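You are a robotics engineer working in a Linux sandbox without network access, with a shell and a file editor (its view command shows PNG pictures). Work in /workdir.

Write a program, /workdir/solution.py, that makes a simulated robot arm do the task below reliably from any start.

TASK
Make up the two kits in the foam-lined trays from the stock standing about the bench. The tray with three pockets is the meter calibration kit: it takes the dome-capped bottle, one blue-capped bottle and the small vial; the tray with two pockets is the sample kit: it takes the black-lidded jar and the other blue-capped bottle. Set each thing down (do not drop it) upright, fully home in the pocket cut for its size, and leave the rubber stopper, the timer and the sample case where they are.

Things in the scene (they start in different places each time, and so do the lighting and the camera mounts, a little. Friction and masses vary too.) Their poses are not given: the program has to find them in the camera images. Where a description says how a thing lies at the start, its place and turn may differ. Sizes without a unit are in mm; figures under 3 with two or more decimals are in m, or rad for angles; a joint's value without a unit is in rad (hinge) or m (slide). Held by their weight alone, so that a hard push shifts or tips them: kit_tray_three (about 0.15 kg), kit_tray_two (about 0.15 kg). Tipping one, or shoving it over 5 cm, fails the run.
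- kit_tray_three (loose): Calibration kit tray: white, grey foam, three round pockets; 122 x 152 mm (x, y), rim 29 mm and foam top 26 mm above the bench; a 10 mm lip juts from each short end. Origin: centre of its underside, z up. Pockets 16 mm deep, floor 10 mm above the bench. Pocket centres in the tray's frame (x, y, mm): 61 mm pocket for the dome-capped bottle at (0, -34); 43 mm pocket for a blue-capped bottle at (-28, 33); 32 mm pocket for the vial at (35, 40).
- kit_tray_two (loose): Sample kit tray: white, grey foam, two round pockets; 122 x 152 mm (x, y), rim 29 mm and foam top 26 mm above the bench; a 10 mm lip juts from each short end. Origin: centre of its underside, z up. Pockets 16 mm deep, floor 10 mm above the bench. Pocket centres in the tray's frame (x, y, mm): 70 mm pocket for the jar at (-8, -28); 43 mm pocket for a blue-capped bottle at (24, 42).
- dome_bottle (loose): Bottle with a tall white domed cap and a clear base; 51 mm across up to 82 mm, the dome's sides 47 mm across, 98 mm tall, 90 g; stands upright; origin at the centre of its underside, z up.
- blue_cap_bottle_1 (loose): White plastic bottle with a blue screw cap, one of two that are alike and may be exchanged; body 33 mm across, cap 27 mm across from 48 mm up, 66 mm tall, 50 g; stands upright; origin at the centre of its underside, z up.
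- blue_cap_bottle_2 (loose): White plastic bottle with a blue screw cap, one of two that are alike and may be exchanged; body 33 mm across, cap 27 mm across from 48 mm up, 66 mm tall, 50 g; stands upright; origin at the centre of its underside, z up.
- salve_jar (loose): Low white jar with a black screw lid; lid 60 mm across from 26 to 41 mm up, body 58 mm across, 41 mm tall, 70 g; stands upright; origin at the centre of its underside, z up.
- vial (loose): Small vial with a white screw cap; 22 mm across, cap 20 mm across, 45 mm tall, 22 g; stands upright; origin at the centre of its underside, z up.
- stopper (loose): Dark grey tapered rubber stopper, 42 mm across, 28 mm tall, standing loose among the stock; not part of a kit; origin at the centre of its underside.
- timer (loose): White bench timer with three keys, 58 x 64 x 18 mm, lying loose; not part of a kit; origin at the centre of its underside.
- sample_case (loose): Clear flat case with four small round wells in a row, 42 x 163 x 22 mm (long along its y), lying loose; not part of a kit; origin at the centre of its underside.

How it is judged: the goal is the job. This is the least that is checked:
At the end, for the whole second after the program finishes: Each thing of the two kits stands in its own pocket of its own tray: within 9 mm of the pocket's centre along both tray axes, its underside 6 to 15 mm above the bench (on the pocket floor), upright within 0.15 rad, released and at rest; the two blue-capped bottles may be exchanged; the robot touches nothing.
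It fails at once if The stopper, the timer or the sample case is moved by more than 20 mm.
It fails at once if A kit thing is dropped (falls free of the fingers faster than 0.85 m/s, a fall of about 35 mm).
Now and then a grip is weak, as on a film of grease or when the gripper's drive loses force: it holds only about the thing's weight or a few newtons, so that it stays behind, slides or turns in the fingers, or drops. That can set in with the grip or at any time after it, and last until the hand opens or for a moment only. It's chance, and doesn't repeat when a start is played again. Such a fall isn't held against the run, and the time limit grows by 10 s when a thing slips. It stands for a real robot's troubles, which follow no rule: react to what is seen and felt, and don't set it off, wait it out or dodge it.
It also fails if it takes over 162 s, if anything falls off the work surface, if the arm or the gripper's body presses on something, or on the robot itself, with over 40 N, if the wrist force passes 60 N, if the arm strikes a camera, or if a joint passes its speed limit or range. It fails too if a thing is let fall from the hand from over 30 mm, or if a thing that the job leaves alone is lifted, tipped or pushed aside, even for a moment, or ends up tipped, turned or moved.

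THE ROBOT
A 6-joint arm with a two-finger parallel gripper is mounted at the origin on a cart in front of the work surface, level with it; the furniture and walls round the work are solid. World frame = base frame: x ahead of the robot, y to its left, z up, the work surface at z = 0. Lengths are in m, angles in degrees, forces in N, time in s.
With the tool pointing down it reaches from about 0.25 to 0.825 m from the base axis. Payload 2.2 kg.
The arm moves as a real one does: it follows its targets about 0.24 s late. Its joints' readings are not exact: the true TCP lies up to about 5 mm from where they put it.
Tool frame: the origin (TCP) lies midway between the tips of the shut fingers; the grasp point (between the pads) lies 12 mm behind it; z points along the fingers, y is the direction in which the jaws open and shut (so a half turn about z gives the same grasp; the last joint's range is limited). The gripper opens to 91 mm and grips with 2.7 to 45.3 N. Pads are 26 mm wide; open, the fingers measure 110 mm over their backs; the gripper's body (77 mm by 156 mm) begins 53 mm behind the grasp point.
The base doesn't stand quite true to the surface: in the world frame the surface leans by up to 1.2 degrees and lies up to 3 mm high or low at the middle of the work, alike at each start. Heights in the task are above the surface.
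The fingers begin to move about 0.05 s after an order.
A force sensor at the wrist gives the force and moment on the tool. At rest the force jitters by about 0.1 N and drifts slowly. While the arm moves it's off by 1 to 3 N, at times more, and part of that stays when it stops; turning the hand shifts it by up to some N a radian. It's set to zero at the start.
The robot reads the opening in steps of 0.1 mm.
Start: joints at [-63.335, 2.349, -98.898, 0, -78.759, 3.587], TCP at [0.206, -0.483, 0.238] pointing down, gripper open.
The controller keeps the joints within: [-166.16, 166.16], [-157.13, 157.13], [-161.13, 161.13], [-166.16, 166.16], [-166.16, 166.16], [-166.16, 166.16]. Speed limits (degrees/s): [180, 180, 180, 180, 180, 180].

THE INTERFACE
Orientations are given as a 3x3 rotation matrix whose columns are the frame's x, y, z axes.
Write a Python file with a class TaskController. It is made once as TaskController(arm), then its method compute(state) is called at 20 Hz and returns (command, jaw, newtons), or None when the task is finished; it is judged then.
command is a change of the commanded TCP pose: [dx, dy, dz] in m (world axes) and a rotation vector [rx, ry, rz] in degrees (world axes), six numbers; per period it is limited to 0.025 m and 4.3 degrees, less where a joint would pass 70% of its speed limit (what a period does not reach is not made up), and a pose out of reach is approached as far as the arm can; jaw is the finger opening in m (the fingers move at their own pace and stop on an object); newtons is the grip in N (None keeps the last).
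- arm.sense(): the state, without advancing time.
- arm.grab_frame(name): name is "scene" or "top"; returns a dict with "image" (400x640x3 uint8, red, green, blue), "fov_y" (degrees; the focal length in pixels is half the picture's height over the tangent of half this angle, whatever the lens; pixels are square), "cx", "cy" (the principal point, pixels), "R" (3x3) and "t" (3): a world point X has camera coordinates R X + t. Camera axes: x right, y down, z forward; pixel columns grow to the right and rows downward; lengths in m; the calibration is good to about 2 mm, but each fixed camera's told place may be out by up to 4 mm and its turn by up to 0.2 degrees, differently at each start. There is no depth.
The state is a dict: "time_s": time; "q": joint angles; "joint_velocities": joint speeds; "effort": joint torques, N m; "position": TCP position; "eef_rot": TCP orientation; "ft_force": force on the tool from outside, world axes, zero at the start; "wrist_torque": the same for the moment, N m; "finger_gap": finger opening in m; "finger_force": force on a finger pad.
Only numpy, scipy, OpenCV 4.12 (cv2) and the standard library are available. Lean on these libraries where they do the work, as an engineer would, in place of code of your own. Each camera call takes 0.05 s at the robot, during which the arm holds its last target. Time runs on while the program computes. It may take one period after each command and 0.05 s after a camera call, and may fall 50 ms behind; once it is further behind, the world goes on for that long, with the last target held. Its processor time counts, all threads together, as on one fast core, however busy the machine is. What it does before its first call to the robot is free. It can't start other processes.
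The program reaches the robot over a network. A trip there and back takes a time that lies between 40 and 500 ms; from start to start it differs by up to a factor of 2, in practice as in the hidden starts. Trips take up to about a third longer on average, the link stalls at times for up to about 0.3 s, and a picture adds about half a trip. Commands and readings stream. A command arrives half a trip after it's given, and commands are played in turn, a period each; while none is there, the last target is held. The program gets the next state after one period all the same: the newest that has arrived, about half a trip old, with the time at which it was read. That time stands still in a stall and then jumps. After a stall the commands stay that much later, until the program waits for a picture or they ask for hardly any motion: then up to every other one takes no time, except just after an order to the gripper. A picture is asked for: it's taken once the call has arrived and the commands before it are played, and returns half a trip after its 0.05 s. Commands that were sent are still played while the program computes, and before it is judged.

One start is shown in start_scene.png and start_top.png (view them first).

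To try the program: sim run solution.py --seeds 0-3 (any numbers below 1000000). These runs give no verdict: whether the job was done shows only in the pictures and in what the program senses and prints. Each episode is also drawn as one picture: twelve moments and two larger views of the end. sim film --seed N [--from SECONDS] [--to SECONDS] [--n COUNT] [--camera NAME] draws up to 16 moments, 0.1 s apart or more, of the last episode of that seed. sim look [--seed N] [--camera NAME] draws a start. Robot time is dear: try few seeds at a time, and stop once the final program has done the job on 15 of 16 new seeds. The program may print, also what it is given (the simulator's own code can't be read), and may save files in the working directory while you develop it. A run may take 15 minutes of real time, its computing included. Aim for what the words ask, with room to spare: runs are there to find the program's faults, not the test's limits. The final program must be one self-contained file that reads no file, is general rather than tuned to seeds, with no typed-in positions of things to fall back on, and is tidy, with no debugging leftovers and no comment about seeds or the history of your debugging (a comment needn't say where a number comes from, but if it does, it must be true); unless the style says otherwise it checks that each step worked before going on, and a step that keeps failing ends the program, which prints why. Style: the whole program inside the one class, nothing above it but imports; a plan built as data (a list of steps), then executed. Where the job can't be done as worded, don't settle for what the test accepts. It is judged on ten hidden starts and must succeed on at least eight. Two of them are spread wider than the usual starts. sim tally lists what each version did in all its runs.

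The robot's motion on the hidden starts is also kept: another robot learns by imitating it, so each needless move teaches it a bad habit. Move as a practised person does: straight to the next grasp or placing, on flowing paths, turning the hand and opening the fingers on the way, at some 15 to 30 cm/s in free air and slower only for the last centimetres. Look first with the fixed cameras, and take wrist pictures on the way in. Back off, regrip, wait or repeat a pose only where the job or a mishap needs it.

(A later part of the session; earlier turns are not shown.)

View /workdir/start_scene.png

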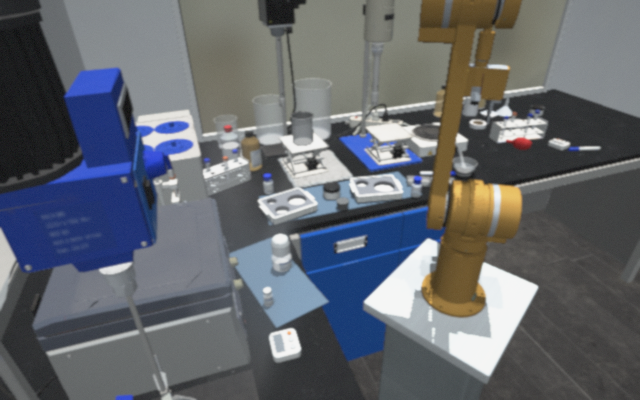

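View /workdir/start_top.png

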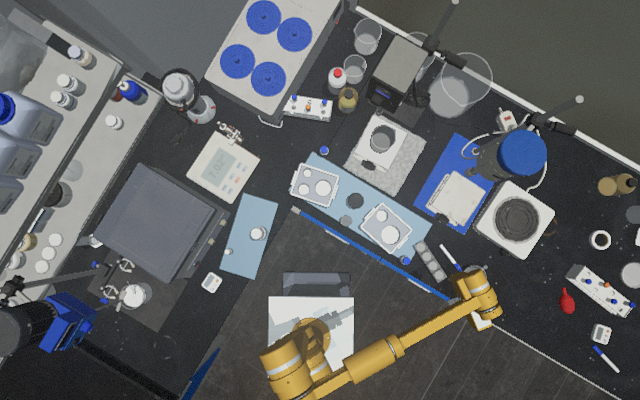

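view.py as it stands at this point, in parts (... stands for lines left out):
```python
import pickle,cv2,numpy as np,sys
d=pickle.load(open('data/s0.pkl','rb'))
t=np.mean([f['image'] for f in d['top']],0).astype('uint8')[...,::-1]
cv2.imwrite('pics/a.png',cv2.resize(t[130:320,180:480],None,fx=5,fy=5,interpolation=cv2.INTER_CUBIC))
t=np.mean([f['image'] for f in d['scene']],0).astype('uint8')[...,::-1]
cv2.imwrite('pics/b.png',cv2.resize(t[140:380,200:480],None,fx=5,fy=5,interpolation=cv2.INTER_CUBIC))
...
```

```bash
cd /workdir; python3 ev.py 18 | grep -A2 "t60"; cat > solution.py <<'E'
import itertools
from types import SimpleNamespace as Record

import cv2
import numpy as np
from scipy.optimize import least_squares
from scipy.spatial.transform import Rotation


class TaskController:
    """Makes up the two kits: looks, plans a list of steps, carries them out and looks again.

    Both fixed cameras are first corrected on the edges of the mats and the cart, since their told
    poses are too coarse for the pockets. Lengths are in m, angles in rad, forces in N.
    """

    class Mishap(Exception):
        """A step did not work, so the bench has to be looked at again."""

    # The kit things. gap: finger gap when held; grip: fingertips' height above the underside;
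    # rings: (radius, height) of the circles outlined from above; least: likeness that counts.
    KINDS = {
        "dome": Record(width=0.051, height=0.098, gap=0.0460, grip=0.052, least=0.6,
                       rings=[(0.0255, 0.0), (0.0255, 0.04), (0.0235, 0.082)]),
        "blue": Record(width=0.033, height=0.066, gap=0.0315, grip=0.024, least=0.3,
                       rings=[(0.0132, 0.050), (0.0132, 0.066)]),
        "jar": Record(width=0.060, height=0.041, gap=0.0575, grip=0.024, least=0.5,
                      rings=[(0.029, 0.030), (0.029, 0.040)]),
        "vial": Record(width=0.022, height=0.045, gap=0.0203, grip=0.024, least=0.55,
                       rings=[(0.011, 0.0), (0.011, 0.03), (0.0105, 0.045)]),
    }
    # The pockets of each tray: kind, x, y, radius.
    TRAYS = {
        "calibration": [("dome", 0.0, -0.034, 0.0305), ("blue", -0.028, 0.033, 0.0215),
                        ("vial", 0.035, 0.040, 0.016)],
        "sample": [("jar", -0.008, -0.028, 0.035), ("blue", 0.024, 0.042, 0.0215)],
    }
    TRAY_HALF, LIPS_HALF = np.array([0.061, 0.076]), np.array([0.030, 0.086])
    RIM_WIDTH, RIM_HEIGHT, POCKET_FLOOR = 0.0057, 0.029, 0.010

    # The fixed work cell.
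    BENCH_PLANE = (0.0066, -0.0037, 0.0184)         # z = a + b x + c y
    MATS = [[(0.5392, 0.2636), (0.4989, 0.1281), (0.2104, 0.2153), (0.2503, 0.3503)],
            [(0.6993, 0.0027), (0.4262, -0.4529), (0.2749, -0.3620), (0.5484, 0.0938)]]
    CART_TOP = [(-0.1606, 0.1632), (0.1492, 0.1620), (0.1492, -0.1579), (-0.1607, -0.1577)]
    OPEN_BENCH = [(0.10, 0.298), (0.497, 0.068), (0.175, -0.475), (0.23, -0.51), (0.36, -0.46),
                  (0.39, -0.52), (0.49, -0.37), (0.525, -0.305), (0.64, -0.115), (0.80, -0.20),
                  (0.80, 0.10), (0.77, 0.20), (0.70, 0.235), (0.665, 0.195), (0.495, 0.305),
                  (0.46, 0.298), (0.42, 0.308), (0.21, 0.445), (0.14, 0.48)]
    FLOOR_GAP = [(0.0, 0.356), (0.497, 0.068), (0.10, -0.60), (0.0, -0.60)]
    BENCH_CORNER = np.array([0.557, 0.083])         # just inside where the two benches meet
    FURNITURE = [                                   # height, outline
        (0.245, [(0.478, 0.303), (0.215, 0.462), (0.30, 0.60), (0.62, 0.55)]),       # grey bath
        (0.105, [(0.462, 0.298), (0.214, 0.449), (0.215, 0.462), (0.478, 0.303)]),   # its panel
        (0.100, [(0.429, 0.300), (0.409, 0.312), (0.419, 0.330), (0.439, 0.318)]),   # its knobs
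        (0.100, [(0.361, 0.342), (0.341, 0.354), (0.351, 0.372), (0.371, 0.360)]),
        (0.070, [(0.665, 0.190), (0.490, 0.300), (0.60, 0.47), (0.77, 0.36)]),       # meter
        (0.300, [(0.69, 0.25), (0.74, 0.22), (0.80, 0.33), (0.73, 0.36)]),           # its electrode
        (0.185, [(0.785, 0.125), (0.92, 0.05), (1.0, 0.2), (0.88, 0.33)]),           # water bath
        (0.110, [(0.825, 0.11), (0.805, -0.07), (0.89, -0.08), (0.89, 0.11)]),       # tube rack
        (0.145, [(0.84, -0.09), (0.84, -0.17), (0.92, -0.17), (0.92, -0.09)]),       # brown bottle
        (0.012, [(0.64, -0.115), (0.525, -0.31), (0.735, -0.43), (0.84, -0.235)]),   # cloth
        (0.118, [(0.685, -0.145), (0.61, -0.275), (0.745, -0.35), (0.82, -0.22)]),   # left jack
        (0.090, [(0.645, -0.17), (0.61, -0.23), (0.635, -0.245), (0.67, -0.185)]),   # its knob
        (0.225, [(0.665, -0.20), (0.665, -0.29), (0.76, -0.29), (0.76, -0.20)]),     # its beaker
        (0.118, [(0.495, -0.42), (0.415, -0.545), (0.54, -0.63), (0.62, -0.50)]),    # right jack
        (0.090, [(0.455, -0.435), (0.42, -0.495), (0.445, -0.51), (0.48, -0.45)]),   # its knob
        (0.130, [(0.17, -0.55), (0.28, -0.55), (0.28, -0.66), (0.17, -0.66)]),       # bowl
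    ]
    MAP_ORIGIN, MAP_SHAPE, CELL = np.array([0.06, -0.60]), (420, 560), 0.002

    # The arm.
    ARM_OFFSET = np.array([-0.0016, -0.0025, -0.0028])      # the arm's reading less what is seen
    LOOKOUT = np.array([0.33, -0.05, 0.28])         # here the arm is out of the cameras' way
    WRIST_ANGLES = np.radians(np.arange(-150, 151, 5))
    PERIOD = 0.05
    SPEED, ACCELERATION, TURN_RATE = 0.29, 0.7, np.radians(70)
    GRIP_FORCE, FULL_OPENING = 10.0, 0.091
    MAX_TRIES = 4

    def __init__(self, arm):
        self.arm = arm
        self.grid = self.MAP_ORIGIN + self.CELL * np.dstack(np.indices(self.MAP_SHAPE))
        self.open_bench = self.polygon_mask(self.OPEN_BENCH)
        self.bench_room = self.elbow_room(~self.polygon_mask(self.FLOOR_GAP))
        self.mats = np.any([self.polygon_mask(mat) for mat in self.MATS], 0)
        self.furniture = np.vstack([self.columns(self.polygon_mask(outline), height)
                                    for height, outline in self.FURNITURE])
        self.tray_templates = self.make_tray_templates()

        self.cameras, self.trays, self.bare_relief = {}, {}, {}
        self.pockets, self.packed, self.stock = [], [], []
        self.clutter = self.fixtures = None         # low things as a map; those and the furniture

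        self.state = self.target = self.yaw = self.aim = None
        self.jaw, self.held = self.FULL_OPENING, None
        self.rise = 0.0                             # the next move starts this far straight up
        self.free_force = np.zeros(3)               # the wrist's reading while nothing is touched
        self.steps = [Record(do=self.look)]
        self.program = self.run()

    def compute(self, state):
        self.state = state
        command = next(self.program, None)
        return None if command is None else (command, self.jaw, self.GRIP_FORCE)

    def run(self):
        """Executes the steps; after a mishap, frees the hand, looks again and plans afresh."""
        rotation = np.asarray(self.state["eef_rot"])
        self.target, self.aim = self.tips(), Rotation.from_matrix(rotation)
        self.yaw = np.arctan2(rotation[1, 0], rotation[0, 0])
        mishaps = []
        while self.steps:
            step = self.steps.pop(0)
            try:
                yield from step.do(step)
            except self.Mishap as mishap:
                mishaps.append(str(mishap))
                if mishaps.count(str(mishap)) >= self.MAX_TRIES:
                    print(f"Stopped after {self.MAX_TRIES} tries: {mishap}.")
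                    return
                print(f"At {self.state['time_s']:.1f} s: {mishap}; looking again.")
                self.steps = [Record(do=self.set_aside)] if self.held else []
                self.steps += [Record(do=self.withdraw), Record(do=self.look)]
        print("Both kits are made up.")

    # ------------------------------------------------------------------ steps

    def look(self, _):
        """Surveys the bench and plans whatever is left to do."""
        self.survey()
        if self.stock:
            self.steps = self.make_plan() + [Record(do=self.withdraw), Record(do=self.look)]
        elif self.empty_pockets():
            raise self.Mishap(f"found nothing standing for the {self.empty_pockets()[0].name}")
        return ()

    def pick(self, step):
        thing, size = step.at, self.KINDS[step.at.kind]
        if not (yield from self.travel(self.tips_at(thing), step.yaw, self.opening_for(thing), 0.03)):
            yield from self.back_off(f"touched something on the way to the {thing.kind}")
        self.rise = size.height - size.grip + 0.004     # clears the thing, should it stay behind
        yield from self.pause(0.15)
        yield from self.close_on(thing.kind)
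        self.stock = [other for other in self.stock if other is not thing]

    def place(self, step):
        pocket = step.at
        short = yield from self.lower_onto(pocket, step.yaw)
        if short is not None and short > 0.012:         # it may be standing on the foam
            yield from self.back_off(f"met something well above the floor of the {pocket.name}")
        yield from self.release(pocket)
        self.packed.append(pocket)
        if short is None:
            raise self.Mishap(f"did not feel the floor of the {pocket.name}")

    def set_aside(self, _):
        """Stands the held thing on a roomy part of the bench, to be taken afresh."""
        taken = np.any([self.clutter] + [self.disc_mask(t.xy, 0.04) for t in self.stock], 0)
        score = (np.minimum(self.elbow_room(self.open_bench & ~taken), 0.055)
                 - 0.03 * np.linalg.norm(self.grid - self.target[:2], axis=2))
        spot = Record(kind=self.held, base=0.0, xy=self.grid.reshape(-1, 2)[score.argmax()])
        yaws = self.bearing(spot.xy) - self.WRIST_ANGLES
        room = self.clearance(spot, yaws, self.obstacles())
        yaw = yaws[np.argmax(np.minimum(room, 0.025) - 0.003 * np.abs(yaws - self.yaw))]
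        yield from self.lower_onto(spot, yaw)
        yield from self.release(spot)
        self.stock.append(spot)

    def withdraw(self, _):
        """Takes the arm out of the cameras' way."""
        if np.linalg.norm(self.target - self.LOOKOUT) > 0.005:
            yaw = self.yaw + self.bearing(self.LOOKOUT) - self.bearing(self.target)
            if not (yield from self.travel(self.LOOKOUT, yaw, self.jaw, 0.15)):
                yield from self.back_off("touched something while withdrawing")
            yield from self.pause(0.2)

    # ------------------------------------------------------------------ holding and letting go

    def close_on(self, kind):
        """Closes the fingers; a feeble grip is let go and taken once more."""
        gap, opening = self.KINDS[kind].gap, self.jaw
        for _ in range(2):
            self.jaw = 0.0
            yield from self.wait_for(lambda: self.state["finger_gap"] < gap + 0.002
                                     or self.state["finger_force"] > 1, 2.0)
            firm = yield from self.wait_for(
                lambda: self.state["finger_force"] > 0.75 * self.GRIP_FORCE, 0.4)
            if firm and abs(self.state["finger_gap"] - gap) < 0.006:
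                self.held = kind
                return
            yield from self.let_go(opening)
        raise self.Mishap(f"got no firm grip on the {kind}")

    def let_go(self, opening):
        loose = min(self.state["finger_gap"] + 0.002, opening - 0.002)
        self.held, self.jaw = None, opening
        if not (yield from self.wait_for(lambda: self.state["finger_gap"] > loose, 2.0)):
            raise self.Mishap("the fingers did not open")

    def release(self, place):
        yield from self.let_go(self.opening_for(place))
        top = self.on_bench(place.xy, place.base + self.KINDS[place.kind].height)[2]
        self.rise = top + 0.008 - self.target[2]

    def check_grip(self):
        if self.held and self.state["finger_gap"] < self.KINDS[self.held].gap - 0.009:
            kind, self.held = self.held, None
            self.jaw = self.KINDS[kind].gap + 0.026
            raise self.Mishap(f"the {kind} slipped out of the fingers")

    def is_bearing(self):
        self.check_grip()
        return self.force()[2] - self.free_force[2] > 1.8

    def lower_onto(self, place, yaw):
        """Carries the held thing down until it bears; gives how much too early, None if unfelt."""
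        home = self.tips_at(place)
        yield from self.travel(home - [0, 0, 0.002], yaw, self.KINDS[place.kind].gap, 0.012)
        if np.hypot(*(self.target - home)[:2]) > 0.002:
            yield from self.back_off(f"touched something while carrying the {place.kind}")
        felt = yield from self.wait_for(self.is_bearing, 0.9)
        if not felt:
            yield from self.shift(home - [0, 0, 0.004] - self.target, 0.012)
            felt = yield from self.wait_for(self.is_bearing, 0.9)
        offset = self.tips() - home
        if np.hypot(*offset[:2]) > 0.006 or (not felt and offset[2] > 0.004):
            yield from self.back_off(f"did not get the {place.kind} to its place")
        return offset[2] if felt else None

    def back_off(self, reason):
        """Lifts the hand off whatever it met and reports the mishap."""
        yield from self.shift([0, 0, max(self.tips()[2] - self.target[2], 0) + 0.03], 0.05)
        yield from self.pause(0.6)
        raise self.Mishap(reason)

    # ------------------------------------------------------------------ moving

    def tips(self):
        """Where the fingertips are, by the arm's readings."""
        return np.asarray(self.state["position"]) - self.ARM_OFFSET

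    def force(self):
        return np.asarray(self.state["ft_force"])

    def command(self, pose):
        """The command that takes the tool, square to the bench, to x, y, z and yaw."""
        _, b, c = self.BENCH_PLANE
        aim = Rotation.from_rotvec([c, -b, 0]) * Rotation.from_euler("xz", [np.pi, pose[3]])
        change = np.r_[pose[:3] - self.target, (aim * self.aim.inv()).as_rotvec(degrees=True)]
        self.target, self.yaw, self.aim = pose[:3], pose[3], aim
        return change

    def pause(self, seconds):
        for _ in range(round(seconds / self.PERIOD)):
            yield np.zeros(6)

    def wait_for(self, condition, seconds):
        """Holds still until the condition is met; False if it is not met in time."""
        deadline = self.state["time_s"] + seconds
        while not condition():
            if self.state["time_s"] > deadline:
                return False
            yield np.zeros(6)
        return True

    def shift(self, offset, end_speed):
        """A short straight move."""
        here = np.r_[self.target, self.yaw]
        for pose in self.timed(np.array([here, here + np.r_[offset, 0]]), end_speed):
            yield self.command(pose)

    def travel(self, goal, yaw, opening, end_speed):
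        """Arches over to the goal, setting the fingers on the way; False if it ends on a touch."""
        start, rise, self.rise = self.target, self.rise, 0.0
        poses = self.timed(self.arch(goal, yaw, max(opening, self.jaw), rise), end_speed)
        lag = round(0.25 / self.PERIOD)
        fingers_free = np.argmax(poses[:, 2] >= start[2] + rise) + lag if rise else 0
        forces = []
        for n, pose in enumerate(poses):
            if n >= fingers_free and not self.held:
                self.jaw = opening
            yield self.command(pose)
            self.check_grip()
            if forces or np.linalg.norm(self.tips() - start) > 0.012:
                forces.append(self.force())
                self.free_force = np.median(forces[-18:-4] or forces, 0)
                if np.linalg.norm(self.force() - self.free_force) > 6:
                    return False
        return True

    def route(self, start, end):
        """A level route; with a thing in the hand it bends to stay over the bench."""
        share = np.linspace(0, 1, 41)[:, None]
        middle = (start + end) / 2
        for pull in np.linspace(0, 1.6, 9) if self.held else [0]:
            bend = middle + pull * (self.BENCH_CORNER - middle)
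            route = (1 - share) ** 2 * start + 2 * share * (1 - share) * bend + share ** 2 * end
            cells = np.round((route - self.MAP_ORIGIN) / self.CELL).astype(int)
            room = self.bench_room[tuple(cells.T)]
            if room.min() >= min(0.03, room[0] - 0.003, room[-1] - 0.003):
                break
        return route

    def arch(self, goal, yaw, opening, rise):
        """Rows of x, y, z, yaw: straight up by at least rise, over in an arch, straight down."""
        route = self.route(self.target[:2], goal[:2])
        share = np.linspace(0, 1, len(route))
        length = np.linalg.norm(np.diff(route, axis=0), axis=1).sum()
        turned = np.clip((share - 0.05) / 0.9, 0, 1)
        yaws = self.yaw + (yaw - self.yaw) * (turned + turned ** 2 * (3 - 2 * turned)) / 2
        lowest = self.safe_heights(route, yaws, opening)
        near = share * length < 0.035
        leave = max(lowest[near].max(), self.target[2] + rise)
        enter = max(lowest[near[::-1]].max(), goal[2])

        # A cubic Bezier curve with upright ends, its inner points raised until it clears everything.
        u = np.linspace(0, 1, 121)
        along = u ** 2 * (3 - 2 * u)
        ends, belly = leave * (1 - u) ** 3 + enter * u ** 3, 3 * u * (1 - u)
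        needed = ((np.interp(along, share, lowest) - ends)[1:-1] / belly[1:-1]).max()
        spring = 0.015 + 0.07 * length
        crown = max(needed, min(leave, enter) + spring, (leave + enter + spring) / 2)
        heights = ends + belly * (max(crown, leave) * (1 - u) + max(crown, enter + spring / 2) * u)
        x, y, yaws = (np.interp(along, share, values) for values in (*route.T, yaws))
        return np.vstack([np.r_[self.target, self.yaw], np.c_[x, y, heights, yaws], np.r_[goal, yaw]])

    def timed(self, path, end_speed):
        """Poses one period apart along a path: brisk in free air, slow at its two ends."""
        pieces = np.linalg.norm(np.diff(path, axis=0) * [1, 1, 1, 0.02], axis=1) + 1e-9
        run = np.r_[0, np.cumsum(pieces)]
        even, step = np.linspace(0, run[-1], max(int(run[-1] / 0.001), 8), retstep=True)
        path = np.column_stack([np.interp(even, run, column) for column in path.T])
        heading = np.gradient(path, step, axis=0)
        bend = np.linalg.norm(np.gradient(heading[:, :3], step, axis=0), axis=1)
        bend = np.convolve(np.pad(bend, 7), np.ones(15) / 15, "valid")
        speed = np.min([np.full(len(even), self.SPEED), np.sqrt(self.ACCELERATION / (bend + 1e-6)),
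                        self.TURN_RATE / (np.abs(heading[:, 3]) + 1e-6),
                        0.03 + 4 * even, end_speed + 3 * (run[-1] - even)], 0)
        speed[[0, -1]] = 0.005
        ramp = 2 * self.ACCELERATION * even         # limits speeding up, then slowing down
        squared = np.minimum.accumulate(speed ** 2 - ramp) + ramp
        speed = np.sqrt(np.minimum.accumulate((squared + ramp)[::-1])[::-1] - ramp)
        times = np.r_[0, np.cumsum(2 * step / (speed[1:] + speed[:-1]))]
        ticks = np.linspace(0, times[-1], int(np.ceil(times[-1] / self.PERIOD)) + 1)[1:]
        return np.column_stack([np.interp(ticks, times, column) for column in path.T])

    # ------------------------------------------------------------------ planning

    def empty_pockets(self):
        filled = {pocket.name for pocket in self.packed}
        return [pocket for pocket in self.pockets if pocket.name not in filled]

    def tips_at(self, place):
        """Where the fingertips are when they hold a thing standing at this place."""
        return self.on_bench(place.xy, place.base + self.KINDS[place.kind].grip)

    def opening_for(self, place):
        return self.KINDS[place.kind].gap + (0.020 if place.base else 0.026)

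    @staticmethod
    def bearing(xy):
        """Angle of the arm's first joint with the fingertips over xy."""
        return np.arctan2(xy[1], xy[0]) + np.arcsin(0.0325 / np.hypot(xy[0], xy[1]))

    def make_plan(self):
        """The pick and place steps, their order and yaws chosen for short, roomy moves."""
        places, count = self.stock + self.empty_pockets(), len(self.stock)
        yaws = [self.bearing(place.xy) - self.WRIST_ANGLES for place in places]
        groups = [self.tops([place]) for place in places]
        groups.append(np.vstack([self.fixtures, self.tops(self.packed)]))
        room = np.array([[self.clearance(place, options, group) for group in groups]
                         for place, options in zip(places, yaws)])
        crowding = 0.3 * (1 - room / 0.025).clip(0) ** 2 + 3 * (1 - room / 0.007).clip(0)
        crowding[np.diag_indices(len(places))] = 0

        def leg(xy, yaw, j):
            """Cost of going from xy at the given yaws to place j at each of its yaws."""
            turning = (np.abs(np.subtract.outer(yaw, yaws[j]))
                       + np.abs(np.subtract.outer(self.bearing(xy) - yaw, self.WRIST_ANGLES)))
            return np.linalg.norm(places[j].xy - xy) + 0.03 * turning + 0.01 * turning ** 2

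        legs = [[leg(place.xy, options, j) for j in range(len(places))]
                for place, options in zip(places, yaws)]

        def crowding_along(stops):
            occupied = set(range(count)) | {len(places)}
            for stop in stops:
                occupied ^= {stop}
                yield crowding[stop, list(occupied)].max(0)

        def rough_cost(stops):
            spots = np.array([self.target[:2]] + [places[stop].xy for stop in stops])
            return (np.hypot(*np.diff(spots, axis=0).T).sum()
                    + sum(cost.min() for cost in crowding_along(stops)))

        def with_best_yaws(stops):
            total, choices = leg(self.target[:2], self.yaw, stops[0]), []
            for n, cost in enumerate(crowding_along(stops)):
                if n:
                    options = total[:, None] + legs[stops[n - 1]][stops[n]]
                    choices.append(options.argmin(0))
                    total = options.min(0)
                total = total + cost
            turns = [total.argmin()]
            for choice in reversed(choices):
                turns.insert(0, choice[turns[0]])
            return total.min(), stops, turns

        orders = [[stop for i in order for stop in (i, pockets[i])]
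                  for pockets in itertools.permutations(range(count, len(places)), count)
                  if all(places[i].kind == places[j].kind for i, j in enumerate(pockets))
                  for order in itertools.permutations(range(count))]
        _, stops, turns = min(map(with_best_yaws, sorted(orders, key=rough_cost)[:30]))
        return [Record(do=self.pick if stop < count else self.place, at=places[stop],
                       yaw=yaws[stop][turn]) for stop, turn in zip(stops, turns)]

    # ------------------------------------------------------------------ keeping clear

    def columns(self, mask, height):
        """An obstacle as points on its top: close-set on its border, sparse inside."""
        chosen = mask & ~cv2.erode(mask.astype(np.uint8), None).astype(bool)
        chosen[::2, 1::2] = chosen[1::2, ::2] = False
        chosen[::8, ::8] |= mask[::8, ::8]
        return self.on_bench(self.grid[chosen], height)

    def tops(self, things):
        """Points on the tops of kit things, each standing at its place."""
        rays = np.vstack([self.fan(), 0.5 * self.fan(count=8)])
        return np.vstack([np.empty((0, 3))] + [
            self.on_bench(t.xy + rays * self.KINDS[t.kind].width / 2,
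                          t.base + self.KINDS[t.kind].height) for t in things])

    def obstacles(self):
        return np.vstack([self.fixtures, self.tops(self.stock + self.packed)])

    @staticmethod
    def hand_boxes(opening):
        """The hand as boxes in the tool frame: middle x, half x, half y, height over the tips."""
        return [(0.0, 0.014, opening / 2 + 0.011, 0.0),         # fingers
                (0.0, 0.016, opening / 2 + 0.020, 0.045),       # their roots
                (0.0, 0.026, 0.079, 0.063),                     # body
                (-0.038, 0.017, 0.018, 0.060)]                  # bracket on its side

    @staticmethod
    def sideways_gaps(xy, yaws, boxes, obstacles):
        """For each box: its level distance from each obstacle at each pose, and its height."""
        dx, dy = (obstacles[:, k] - xy[..., k, None] for k in (0, 1))
        cos, sin = np.cos(yaws)[:, None], np.sin(yaws)[:, None]
        x, y = dx * cos + dy * sin, np.abs(dy * cos - dx * sin)
        for middle, half_x, half_y, height in boxes:
            yield np.hypot((np.abs(x - middle) - half_x).clip(0), (y - half_y).clip(0)), height

    def clearance(self, place, yaws, obstacles):
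        """Room round the hand at a place for each yaw; room overhead counts threefold."""
        tips, boxes = self.tips_at(place), self.hand_boxes(self.opening_for(place))
        obstacles = obstacles[np.hypot(*(obstacles[:, :2] - place.xy).T) < 0.125]
        room = np.full(len(yaws), 0.04)
        for gap, height in self.sideways_gaps(place.xy, yaws, boxes, obstacles):
            above = 3 * (tips[2] + height - obstacles[:, 2]).clip(0)
            room = np.minimum(room, np.hypot(gap, above).min(1, initial=1.0))
        return room

    def safe_heights(self, route, yaws, opening):
        """The lowest the fingertips may be at each point of a route."""
        obstacles = self.obstacles()
        obstacles = obstacles[np.linalg.norm(obstacles[:, None, :2] - route[::4], axis=2).min(1) < 0.12]
        boxes = self.hand_boxes(opening)
        lowest = self.on_bench(route, 0.045)[:, 2]
        if self.held:
            size = self.KINDS[self.held]
            boxes.append((0.0, size.width / 2, size.width / 2, -size.grip - 0.006))
            lowest += size.grip
        for gap, height in self.sideways_gaps(route, yaws, boxes, obstacles):
            beneath = np.where(gap < 0.012, obstacles[:, 2], -1).max(1, initial=-1)
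            lowest = np.maximum(lowest, beneath - height + 0.014)
        return lowest

    # ------------------------------------------------------------------ surveying the bench

    def survey(self):
        """Finds the trays, what is in their pockets, the stock, and whatever else is in the way."""
        top, _ = self.photograph("top"), self.photograph("scene")
        self.trays = ({name: self.fit_tray(pose) for name, pose in self.trays.items()}
                      or self.find_trays())
        self.pockets = [Record(kind=kind, name=f"{kind} pocket of the {name} tray",
                               xy=self.from_tray(pose, (x, y)), base=self.POCKET_FLOOR)
                        for name, pose in self.trays.items() for kind, x, y, _ in self.TRAYS[name]]
        self.bare_relief = self.bare_relief or {p.name: self.cap_relief(p) for p in self.pockets}
        filled = {pocket.name for pocket in self.packed}
        self.packed = [p for p in self.pockets if p.name in filled and self.looks_filled(p)]

        footprints = np.any([self.polygon_mask(self.from_tray(pose, self.rectangle(half + 0.002)))
                             for pose in self.trays.values()
                             for half in (self.TRAY_HALF, self.LIPS_HALF)], 0)
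        allowed = self.open_bench & (self.elbow_room(~footprints) > 0.003)
        self.stock = []
        for kind, size in self.KINDS.items():
            empty = [pocket for pocket in self.empty_pockets() if pocket.kind == kind]
            spots = self.find_standing(kind, allowed, len(empty)) if empty else []
            for spot in spots:
                self.stock.append(Record(kind=kind, xy=spot, base=0.0))
                allowed &= ~self.disc_mask(spot, size.width / 2 + 0.014)
            if len(spots) < len(empty):             # one may have slipped into its pocket
                self.packed += [p for p in empty if self.looks_filled(p)][:len(empty) - len(spots)]

        others = ((self.read(top, top.pale, self.grid, 0.02) > 0.17) & allowed).astype(np.uint8)
        self.clutter = footprints | (cv2.morphologyEx(others, cv2.MORPH_OPEN, np.ones((5, 5))) > 0)
        self.fixtures = np.vstack([self.furniture, self.columns(self.clutter, self.RIM_HEIGHT)])

    def looks_filled(self, pocket):
        if pocket.kind in ("dome", "vial"):         # white on white: compare with the bare pocket
            return self.cap_relief(pocket) > self.bare_relief[pocket.name] + 0.05
        seen = self.likeness(pocket.kind, self.disc_mask(pocket.xy, 0.008), pocket.base)
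        return seen.max() > self.KINDS[pocket.kind].least

    def cap_relief(self, pocket):
        """How much brighter than its surround a white cap in this pocket looks from above."""
        grey, (radius, height) = self.cameras["top"].grey, self.KINDS[pocket.kind].rings[-1]
        spots = self.grid[self.disc_mask(pocket.xy, 0.0065)]
        cap, edge = (self.ring(grey, spots, [k * radius], pocket.base + height) for k in (0.5, 1.15))
        return np.percentile(cap - edge, 30, axis=1).max()

    # ------------------------------------------------------------------ finding the trays

    def make_tray_templates(self):
        """Angles, and spectra of a pale rectangle with a bright rim on every other map cell."""
        rows, cols = (np.fft.fftfreq(n // 2) * n * self.CELL for n in self.MAP_SHAPE)
        offsets = np.dstack(np.meshgrid(rows, cols, indexing="ij"))
        angles, spectra = np.radians(np.arange(0, 180, 3)), []
        for angle in angles:
            depth = (self.TRAY_HALF - np.abs(offsets @ self.turn(angle))).min(2)
            rim, beyond = (np.exp(-((depth - d) / 0.004) ** 2) for d in (0.003, -0.006))
            body = depth > 0
            kernel = rim / rim.sum() + 0.5 * body / body.sum() - 1.5 * beyond / beyond.sum()
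            spectra.append(cv2.dft(np.float32(kernel)))
        return angles, spectra

    def find_trays(self):
        """Finds two white rims, then tells the trays and their ends apart by the pockets."""
        top, (angles, templates) = self.cameras["top"], self.tray_templates
        plan = self.read(top, top.pale, self.grid[::2, ::2], self.RIM_HEIGHT)
        spectrum = cv2.dft(np.minimum(plan / 0.4, 1) + plan)
        scores = np.array([cv2.idft(cv2.mulSpectrums(spectrum, t, 0, conjB=True)) for t in templates])
        best = scores.max(0) * (self.elbow_room(self.open_bench) > 0.025)[::2, ::2]
        rims = [self.fit_tray(np.r_[self.grid[2 * row, 2 * col], angles[scores[:, row, col].argmax()]])
                for row, col in zip(*self.peaks(best, 2, 0.1))]
        options = [dict(zip(self.TRAYS, (a + [0, 0, flip_a], b + [0, 0, flip_b])))
                   for a, b in itertools.permutations(rims, 2)
                   for flip_a, flip_b in itertools.product((0, np.pi), repeat=2)]
        matches = [[self.pocket_match(*tray) for tray in option.items()] for option in options]
        if not options or min(max(matches, key=sum)) < 0.2:
            raise self.Mishap("could not make out the two trays")
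        return options[np.argmax(np.sum(matches, 1))]

    def fit_tray(self, pose):
        """Refines a tray's x, y and yaw on the inner edge of its rim."""
        top = self.cameras["top"]
        edge, outward = self.outline(self.rectangle(self.TRAY_HALF - self.RIM_WIDTH), 0.004)

        def model(p):
            points = self.on_bench(self.from_tray(p, edge), self.RIM_HEIGHT - 0.001)
            return [(top, top.grey, points, -outward @ self.turn(p[2]).T, 0.03)]

        return self.fit_edges(model, pose, [0.01, 0.01, 0.1])

    def pocket_match(self, name, pose):
        """How well the white floors seen in grey foam match this tray's pockets."""
        top = self.cameras["top"]
        x, y = np.mgrid[-0.048:0.049:0.003, -0.063:0.064:0.003]
        floors = np.any([np.hypot(x - px, y - py) < r for _, px, py, r in self.TRAYS[name]], 0)
        seen = self.read(top, top.grey, self.from_tray(pose, np.dstack([x, y])), 0.018)
        return np.corrcoef(seen.ravel(), floors.ravel())[0, 1]

    # ------------------------------------------------------------------ finding the stock

    def find_standing(self, kind, allowed, count):
        """Spots of up to count things of one kind standing on the bench."""
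        size = self.KINDS[kind]
        score = self.likeness(kind, self.elbow_room(allowed) > 0.15 * size.width, 0.0)
        cells = self.peaks(score - size.least, count, 2 * size.width)
        return [self.fit_thing(kind, spot) for spot in self.grid[cells]]

    def likeness(self, kind, allowed, base):
        """Map of how much a thing of this kind seems to stand on each allowed cell, 0 to 1."""
        top, size = self.cameras["top"], self.KINDS[kind]
        image = {"blue": top.blue, "jar": top.grey}.get(kind, top.pale)
        plan = self.read(top, image, self.grid, base + size.rings[-1][1] - 0.002)
        if kind == "jar":
            return self.jar_likeness(plan, allowed, base)
        narrow, wide = (cv2.GaussianBlur(plan, (0, 0), k * size.width / self.CELL) for k in (0.2, 0.5))
        blobs = np.zeros(self.MAP_SHAPE, bool)
        blobs[self.peaks((narrow - wide) * allowed, 20, size.width)] = True
        likely = (self.elbow_room(~blobs) < 0.003 + size.width / 6) & allowed
        score = np.zeros(self.MAP_SHAPE, np.float32)
        if likely.any():
            score[likely] = self.cap_likeness(kind, self.grid[likely], base)
        if kind == "dome":
            score *= np.clip(self.roundness(plan, 0.022) / 0.8, 0.3, 1)
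        return score

    def jar_likeness(self, plan, allowed, base):
        """A plain dark disc from above, better still with a white band under it from the side."""
        brightest, darkest = cv2.dilate(plan, np.ones((15, 15))), cv2.erode(plan, np.ones((15, 15)))
        plain = np.clip((0.55 - brightest) / 0.1, 0, 1) * np.clip(1.5 - 5 * (brightest - darkest), 0, 1)
        score = self.roundness(plan, 0.0285) * plain * allowed
        likely = score > 0.3
        if likely.any():
            body, lid = (np.median(self.flank(self.grid[likely], 0.029, base + np.array(heights)), 1)
                         for heights in ((0.016, 0.020), (0.033, 0.038)))
            score[likely] *= 0.8 + 0.2 * np.clip((body - lid) / 0.25, 0, 1)
        return score

    def cap_likeness(self, kind, spots, base):
        """A cap of the right size and colour that stands out from its surround, for each spot."""
        top = self.cameras["top"]

        def level(values, percent):
            return np.percentile(values, percent, axis=1)

        if kind == "blue":
            cap = level(self.ring(top.blue, spots, (0.003, 0.009), base + 0.062), 20)
            around = level(self.ring(top.blue, spots, (0.020,), base + 0.062), 90)
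            return np.clip((cap - around) / 0.75, 0, 1)
        if kind == "dome":
            cap = level(self.ring(top.pale, spots, (0.004, 0.011, 0.017), base + 0.082), 15)
            foot = level(self.ring(top.pale, spots, (0.022,), base + 0.025), 15)
            around = level(np.minimum(self.ring(top.pale, spots, (0.031,), base),
                                      self.ring(top.pale, spots, (0.029,), base + 0.082)), 70)
            side = level(self.flank(spots, 0.021, base + np.arange(0.03, 0.09, 0.01)), 30)
            crown = level(self.flank(spots, -0.008, [base + 0.092]), 30)
            tall = np.clip(np.minimum(side, crown) / 0.35, 0, 1)
            solid = np.tanh(cap / 0.25) * np.tanh(foot / 0.2) * (0.3 + 0.7 * tall)
        else:
            cap = level(self.ring(top.pale, spots, (0.002, 0.006), base + 0.040), 20)
            around = level(self.ring(top.pale, spots, (0.019, 0.022), base + 0.040), 80)
            side = level(self.flank(spots, 0.010, base + np.array([0.02, 0.03, 0.04])), 40)
            solid = np.tanh(cap / 0.4) * (0.6 + 0.4 * np.clip(side / 0.25, 0, 1))
        return solid * np.clip(1 - around / (cap + 0.01), 0, 1)

    def roundness(self, plan, radius):
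        """Map of how well the edges round each cell form a circle, whatever their contrast."""
        plan = cv2.GaussianBlur(plan, (0, 0), 1.3)
        slope = cv2.Sobel(plan, -1, 0, 1) + 1j * cv2.Sobel(plan, -1, 1, 0)
        edges = slope ** 2 / (np.abs(slope) ** 2 + 0.035 ** 2)
        rows, cols = np.mgrid[-18:19, -18:19] * self.CELL
        circle = np.exp(-((np.hypot(rows, cols) - radius) / 0.002) ** 2)
        kernel = circle / circle.sum() * np.exp(2j * np.arctan2(cols, rows))
        return sum(cv2.filter2D(np.float32(part(edges)), -1, np.float32(part(kernel)))
                   for part in (np.real, np.imag))

    def ring(self, image, spots, radii, height):
        """Values of a top picture on circles round the spots, a row for each spot."""
        offsets = (self.fan()[:, None] * np.asarray(radii)[:, None]).reshape(-1, 2)
        return self.read(self.cameras["top"], image, spots[:, None] + offsets, height)

    def flank(self, spots, radius, heights):
        """Paleness of upright cylinders as the scene camera sees them, a row for each spot."""
        scene = self.cameras["scene"]
        toward = scene.place[:2] - spots
        angles = np.arctan2(toward[:, 1], toward[:, 0])[:, None] + np.linspace(-0.6, 0.6, 5)
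        xy = spots[:, None] + radius * np.dstack([np.cos(angles), np.sin(angles)])
        return np.hstack([self.read(scene, scene.pale, xy, height) for height in heights])

    def fit_thing(self, kind, spot):
        """Refines where a thing stands on the bench from its outline."""
        top, scene, rays = self.cameras["top"], self.cameras["scene"], self.fan(count=32)
        rings = np.array([self.on_bench(spot + r * rays, z) for r, z in self.KINDS[kind].rings])
        pixels = self.project(top, rings)
        outermost = (pixels * (pixels[0] - pixels[0].mean(0))).sum(2).argmax(0)
        outline = rings[outermost, np.arange(len(rays))]
        if kind == "blue":
            parts = [(top, top.blue, outline, rays, 0.08)]
        elif kind == "jar":                         # darker than a mat, lighter than the bare bench
            lid, around = (self.read(top, top.grey, spot + r * rays, 0.04) for r in (0.015, 0.036))
            on_mat = around > np.median(lid) + 0.05
            front = self.fan(np.arctan2(*(scene.place[:2] - spot)[::-1]), 1.2, 16)
            parts = [(top, top.grey, outline, np.where(on_mat[:, None], -rays, rays), 0.025),
                     (scene, scene.grey, self.on_bench(spot + 0.029 * front, 0.0265), -front, 0.08)]
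        else:
            parts = [(top, np.minimum(top.pale, 0.55), outline, rays, 0.1)]

        def model(shift):
            return [(camera, image, points + np.r_[shift, 0], normals, contrast)
                    for camera, image, points, normals, contrast in parts]

        return spot + self.fit_edges(model, np.zeros(2), [0.004, 0.004])

    # ------------------------------------------------------------------ cameras

    def photograph(self, name):
        """Takes a picture; gives the camera with grey, blue and pale images, black 0, white 1."""
        frame = self.arm.grab_frame(name)
        image = np.float32(frame["image"])
        if name not in self.cameras:
            self.cameras[name] = self.register(frame, image.mean(2) / 200, with_cart=name == "top")
        camera = self.cameras[name]
        patch = self.read(camera, image, self.grid[::3, ::3], 0.0).reshape(-1, 3)
        patch = patch[np.argsort(patch.mean(1))]
        black, white = (patch[int(low * len(patch)):int(high * len(patch))].mean(0)
                        for low, high in ((0.03, 0.15), (0.95, 0.99)))
        image = (image - black) / (white - black)
        camera.grey = image.mean(2)
        camera.blue = image[..., 2] - image[..., :2].max(2)
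        # Pale is brightness less colour, scaled so that the mats and their shadows go black.
        tint = image[..., 2] - image[..., 0]
        mat_grey, mat_tint = (np.median(self.read(camera, channel, self.grid[self.mats][::9], 0.0))
                              for channel in (camera.grey, tint))
        colour = np.maximum(tint * mat_grey / mat_tint, -tint - 0.1).clip(0)
        camera.pale = (camera.grey - colour).clip(0)
        return camera

    def register(self, frame, grey, with_cart):
        """Corrects a camera's told pose on the edges of the mats and of the robot's cart."""
        rotation, shift = np.asarray(frame["R"]), np.asarray(frame["t"])
        focal = grey.shape[0] / 2 / np.tan(np.radians(frame["fov_y"]) / 2)
        edges = [self.outline(mat, 0.006) for mat in self.MATS]
        points = [self.on_bench(xy) for xy, _ in edges]
        if with_cart:
            edges.append(self.outline(self.CART_TOP, 0.006, closed=False))
            points.append(np.pad(edges[-1][0], ((0, 0), (0, 1))))
        points, normals = np.vstack(points), np.vstack([normal for _, normal in edges])

        def camera(error):
            return Record(place=error[:3] - rotation.T @ shift, focal=focal,
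                          rotation=Rotation.from_rotvec(error[3:]).as_matrix() @ rotation,
                          centre=np.array([frame["cx"], frame["cy"]]))

        return camera(self.fit_edges(lambda error: [(camera(error), grey, points, normals, 0.06)],
                                     np.zeros(6), [0.002] * 3 + [0.0015] * 3, (4.5, 2.5, 2.5)))

    def fit_edges(self, model, start, spread, reaches=(2.5, 1.75, 1.75)):
        """The values that lay a model's outline on the edges in the pictures.

        model(values) lists (camera, image, points, level normals, least contrast), each image
        getting darker along the normals. spread is how far the values may be from start, and
        reaches how many pixels each round searches.
        """
        values = start = np.asarray(start, float)
        for reach in reaches:
            found = [self.find_edges(*part, reach) for part in model(values)]

            def residuals(trial):
                miss = np.concatenate([((self.project(part[0], part[2]) - edge) * across).sum(1)[seen]
                                       for part, (edge, across, seen) in zip(model(trial), found)])
                robust = np.sign(miss) * np.sqrt(np.log1p((3.9 * miss / reach) ** 2))
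                return np.r_[robust, (trial - start) / spread]

            values = least_squares(residuals, values, x_scale=spread, method="lm", ftol=1e-3).x
        return values

    def find_edges(self, camera, image, points, normals, contrast, reach):
        """Across the outline at each point: the edge's pixel, the direction, whether one was seen."""
        normals = 0.001 * np.pad(normals, ((0, 0), (0, 1)))
        pixels = self.project(camera, points)
        outward, along = (self.project(camera, points + step) - pixels
                          for step in (normals, np.cross([0, 0, 1], normals)))
        across = along[:, ::-1] * [1, -1]
        across *= (np.sign((across * outward).sum(1)) / np.hypot(*across.T))[:, None]
        offsets = np.arange(-reach, reach + 0.01, 0.25)
        inner, outer = (self.sample(image, pixels[:, None] + (offsets[:, None] + side) * across[:, None])
                        for side in (-0.75, 0.75))
        fall = inner - outer
        peak, where = fall.max(1), fall.argmax(1)
        weight = (fall - 0.6 * peak[:, None]).clip(0) + 1e-9
        edge = pixels + (weight @ offsets / weight.sum(1))[:, None] * across
        return edge, across, (peak > contrast) & (where > 0) & (where < len(offsets) - 1)

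    @staticmethod
    def project(camera, points):
        local = (points - camera.place) @ camera.rotation.T
        return camera.focal * local[..., :2] / local[..., 2:] + camera.centre

    @staticmethod
    def sample(image, pixels):
        pixels = np.float32(pixels).reshape(len(pixels), -1, 2)
        return cv2.remap(image, pixels, None, cv2.INTER_LINEAR, borderMode=cv2.BORDER_REPLICATE)

    def read(self, camera, image, xy, height):
        """Image values at points a given height above the bench."""
        values = self.sample(image, self.project(camera, self.on_bench(xy, height)))
        return values.reshape(np.shape(xy)[:-1] + image.shape[2:])

    # ------------------------------------------------------------------ geometry and maps

    def on_bench(self, xy, height=0.0):
        """The points at the given height above the bench."""
        xy, (a, b, c) = np.asarray(xy, float), self.BENCH_PLANE
        z = a + b * xy[..., 0] + c * xy[..., 1] + height
        return np.concatenate([xy, z[..., None]], -1)

    @staticmethod
    def turn(angle):
        return np.array([[np.cos(angle), -np.sin(angle)], [np.sin(angle), np.cos(angle)]])

    def from_tray(self, pose, points):
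        return pose[:2] + np.asarray(points) @ self.turn(pose[2]).T

    @staticmethod
    def fan(middle=0.0, spread=np.pi, count=24):
        """Level unit vectors, evenly within spread either side of the direction middle."""
        angles = middle + spread * np.linspace(-1, 1, 2 * count + 1)[1::2]
        return np.c_[np.cos(angles), np.sin(angles)]

    @staticmethod
    def rectangle(half):
        return np.array([(1, 1), (1, -1), (-1, -1), (-1, 1)]) * half

    @staticmethod
    def outline(corners, step, closed=True):
        """Points along a convex polygon's sides, clear of its corners, and outward normals."""
        corners = np.asarray(corners, float)
        points, normals = [], []
        for a, b in list(zip(corners, np.roll(corners, -1, 0)))[:None if closed else -1]:
            length = np.linalg.norm(b - a)
            along = np.linspace(0.06, 0.94, int(length / step))[:, None]
            normal = (b - a)[::-1] * [1, -1] / length
            points.append(a + along * (b - a))
            normals.append(np.ones_like(along) * normal * np.sign(normal @ (a - corners.mean(0))))
        return np.vstack(points), np.vstack(normals)

    def polygon_mask(self, corners):
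        cells = np.round((np.asarray(corners) - self.MAP_ORIGIN)[:, ::-1] / self.CELL)
        return cv2.fillPoly(np.zeros(self.MAP_SHAPE, np.uint8), [np.int32(cells)], 1) > 0

    def disc_mask(self, centre, radius):
        return np.hypot(self.grid[..., 0] - centre[0], self.grid[..., 1] - centre[1]) < radius

    def elbow_room(self, mask):
        """Distance from each map cell to the nearest one outside the mask."""
        return cv2.distanceTransform(mask.astype(np.uint8), cv2.DIST_L2, 5) * self.CELL

    def peaks(self, score, count, spacing):
        """Map cells of the strongest positive local maxima."""
        window = np.ones((int(spacing / self.CELL) | 1,) * 2)
        score = np.float64(score) * (1 + 1e-13 * np.arange(score.size).reshape(score.shape))  # no ties
        cells = np.argwhere((score >= cv2.dilate(score, window)) & (score > 0))
        return tuple(cells[np.argsort(-score[tuple(cells.T)])[:count]].T)
E
cat > t10.py <<'E'
from ptest import *
from scipy.spatial.transform import Rotation as Ro
from multiprocessing import Pool
cv2.setNumThreads(1)
old={r[0]:r[2] for r in pickle.load(open('det.pkl','rb'))}
def f(s):
    c=load(s); c.state=pickle.load(open('data/s0.pkl','rb'))['st']; R=c.state['eef_rot']; c.target=c.tips(); c.aim=Ro.from_matrix(R); c.yaw=np.arctan2(R[1,0],R[0,0])
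    t=time.process_time(); c.survey(); plan=c.make_plan(); t=time.process_time()-t
    d=max(min(np.linalg.norm(x.xy-o[1]) for o in old[s]) for x in c.stock); n=len(c.stock)
    _,_,stt,_=cv2.connectedComponentsWithStats(c.clutter.astype('u1')); areas=sorted(stt[1:,4]*4)
    im=cv2.resize(np.uint8(c.clutter[::-1,::-1]*255),None,fx=.28,fy=.28,interpolation=cv2.INTER_AREA); cv2.putText(im,str(s),(2,110),0,.4,128)
    room=[];zs=[];TT=0;j6=0;rise=0;step=0
    for st in plan:
        k=c.KINDS[st.at.kind]; ob=np.vstack([c.fixtures,c.tops([x for x in c.stock+c.packed if x is not st.at])]); room.append(c.clearance(st.at,np.array([st.yaw]),ob)[0]*1e3)
        P=c.timed(c.arch(c.tips_at(st.at),st.yaw,c.opening_for(st.at),rise),.02); TT+=len(P)*.05; zs.append(P[:,2].max()); j6=max(j6,max(abs(c.bearing(p)-p[3]) for p in P))
        for p in P: step=max(step,np.linalg.norm(c.command(p)[3:]))
        rise=k.height-k.grip+.005
        if st.do==c.pick: c.held=st.at.kind; c.stock=[x for x in c.stock if x is not st.at]
        else: c.held=None; c.packed.append(st.at)
    return (s,n,d*1e3,t,min(room),max(zs[1:])*1e3,TT,np.degrees(j6),step),im,plan[int(np.argmin(room))].at
if __name__=='__main__':
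    R=Pool(4).map(f,list(range(24))+list(range(100,200))); A=np.array([r[0] for r in R]); np.set_printoptions(precision=1)
    print('seed n moved cpu room zmax time j6 degstep\n',np.percentile(A,[0,10,50,90,100],0))
    for r in sorted(R,key=lambda r:r[0][4])[:10]: print(np.array(r[0]),r[2].kind,r[2].xy*1e3,r[2].base)
    cv2.imwrite('pics/a.png',np.vstack([np.hstack([r[1] for r in R[i:i+12]]) for i in range(0,120,12)]))
E
OMP_NUM_THREADS=1 python3 t10.py
```

View /workdir/pics/a.png

```text
18 blue t60.5 onset +0.65 [-3.6  0.4  7.7] end +0.84 [-2.9  0.4 31.7]
    ff [10.0 10.0 10.1 10.0 10.0 10.0] 
    gap [30.1 29.7 28.2 26.7 26.3 25.6]
seed n moved cpu room zmax time j6 degstep
 [[  0.    5.    0.    0.9   0.  122.6  22.   17.    1.5]
 [ 12.3   5.    0.    1.1   6.8 130.   22.9  55.    2.1]
 [137.5   5.    0.    1.6  12.7 160.1  24.4  95.    3.2]
 [186.7   5.    0.    3.   13.6 171.9  25.7 138.5   3.5]
 [199.    5.    0.3   3.7  13.9 275.8  26.8 150.5   3.5]]
[106.    5.    0.    3.7   0.  233.7  26.  140.    2. ] jar [335.4 308.5] 0.0
[134.    5.    0.    2.3   0.  275.8  24.9  74.3   2.5] vial [404.3 296.6] 0.0
[177.    5.    0.    1.5   0.  164.2  24.4  85.    2.3] vial [528.4 179.6] 0.0
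[ 11.    5.    0.    1.8   2.8 168.8  25.2  70.    3.1] vial [382.2 291.9] 0.0
[ 21.    5.    0.    3.    3.6 168.8  25.4  76.6   3.5] jar [388.1 276.7] 0.0
[  1.    5.    0.    2.1   4.9 124.3  24.8  41.4   3.5] vial [353.7 306.9] 0.0
[138.    5.    0.    1.4   5.  210.7  24.4  95.    3.5] vial [353.4 307. ] 0.0
[116.    5.    0.    2.4   5.1 210.9  23.9  65.7   3.5] vial [358.5 304.4] 0.0
[194.    5.    0.    1.2   5.1 161.2  25.1 115.    2.8] vial [406.2 276.1] 0.0
[122.    5.    0.    1.7   6.3 154.9  25.1  51.9   3.5] vial [439.3 266.5] 0.0
```

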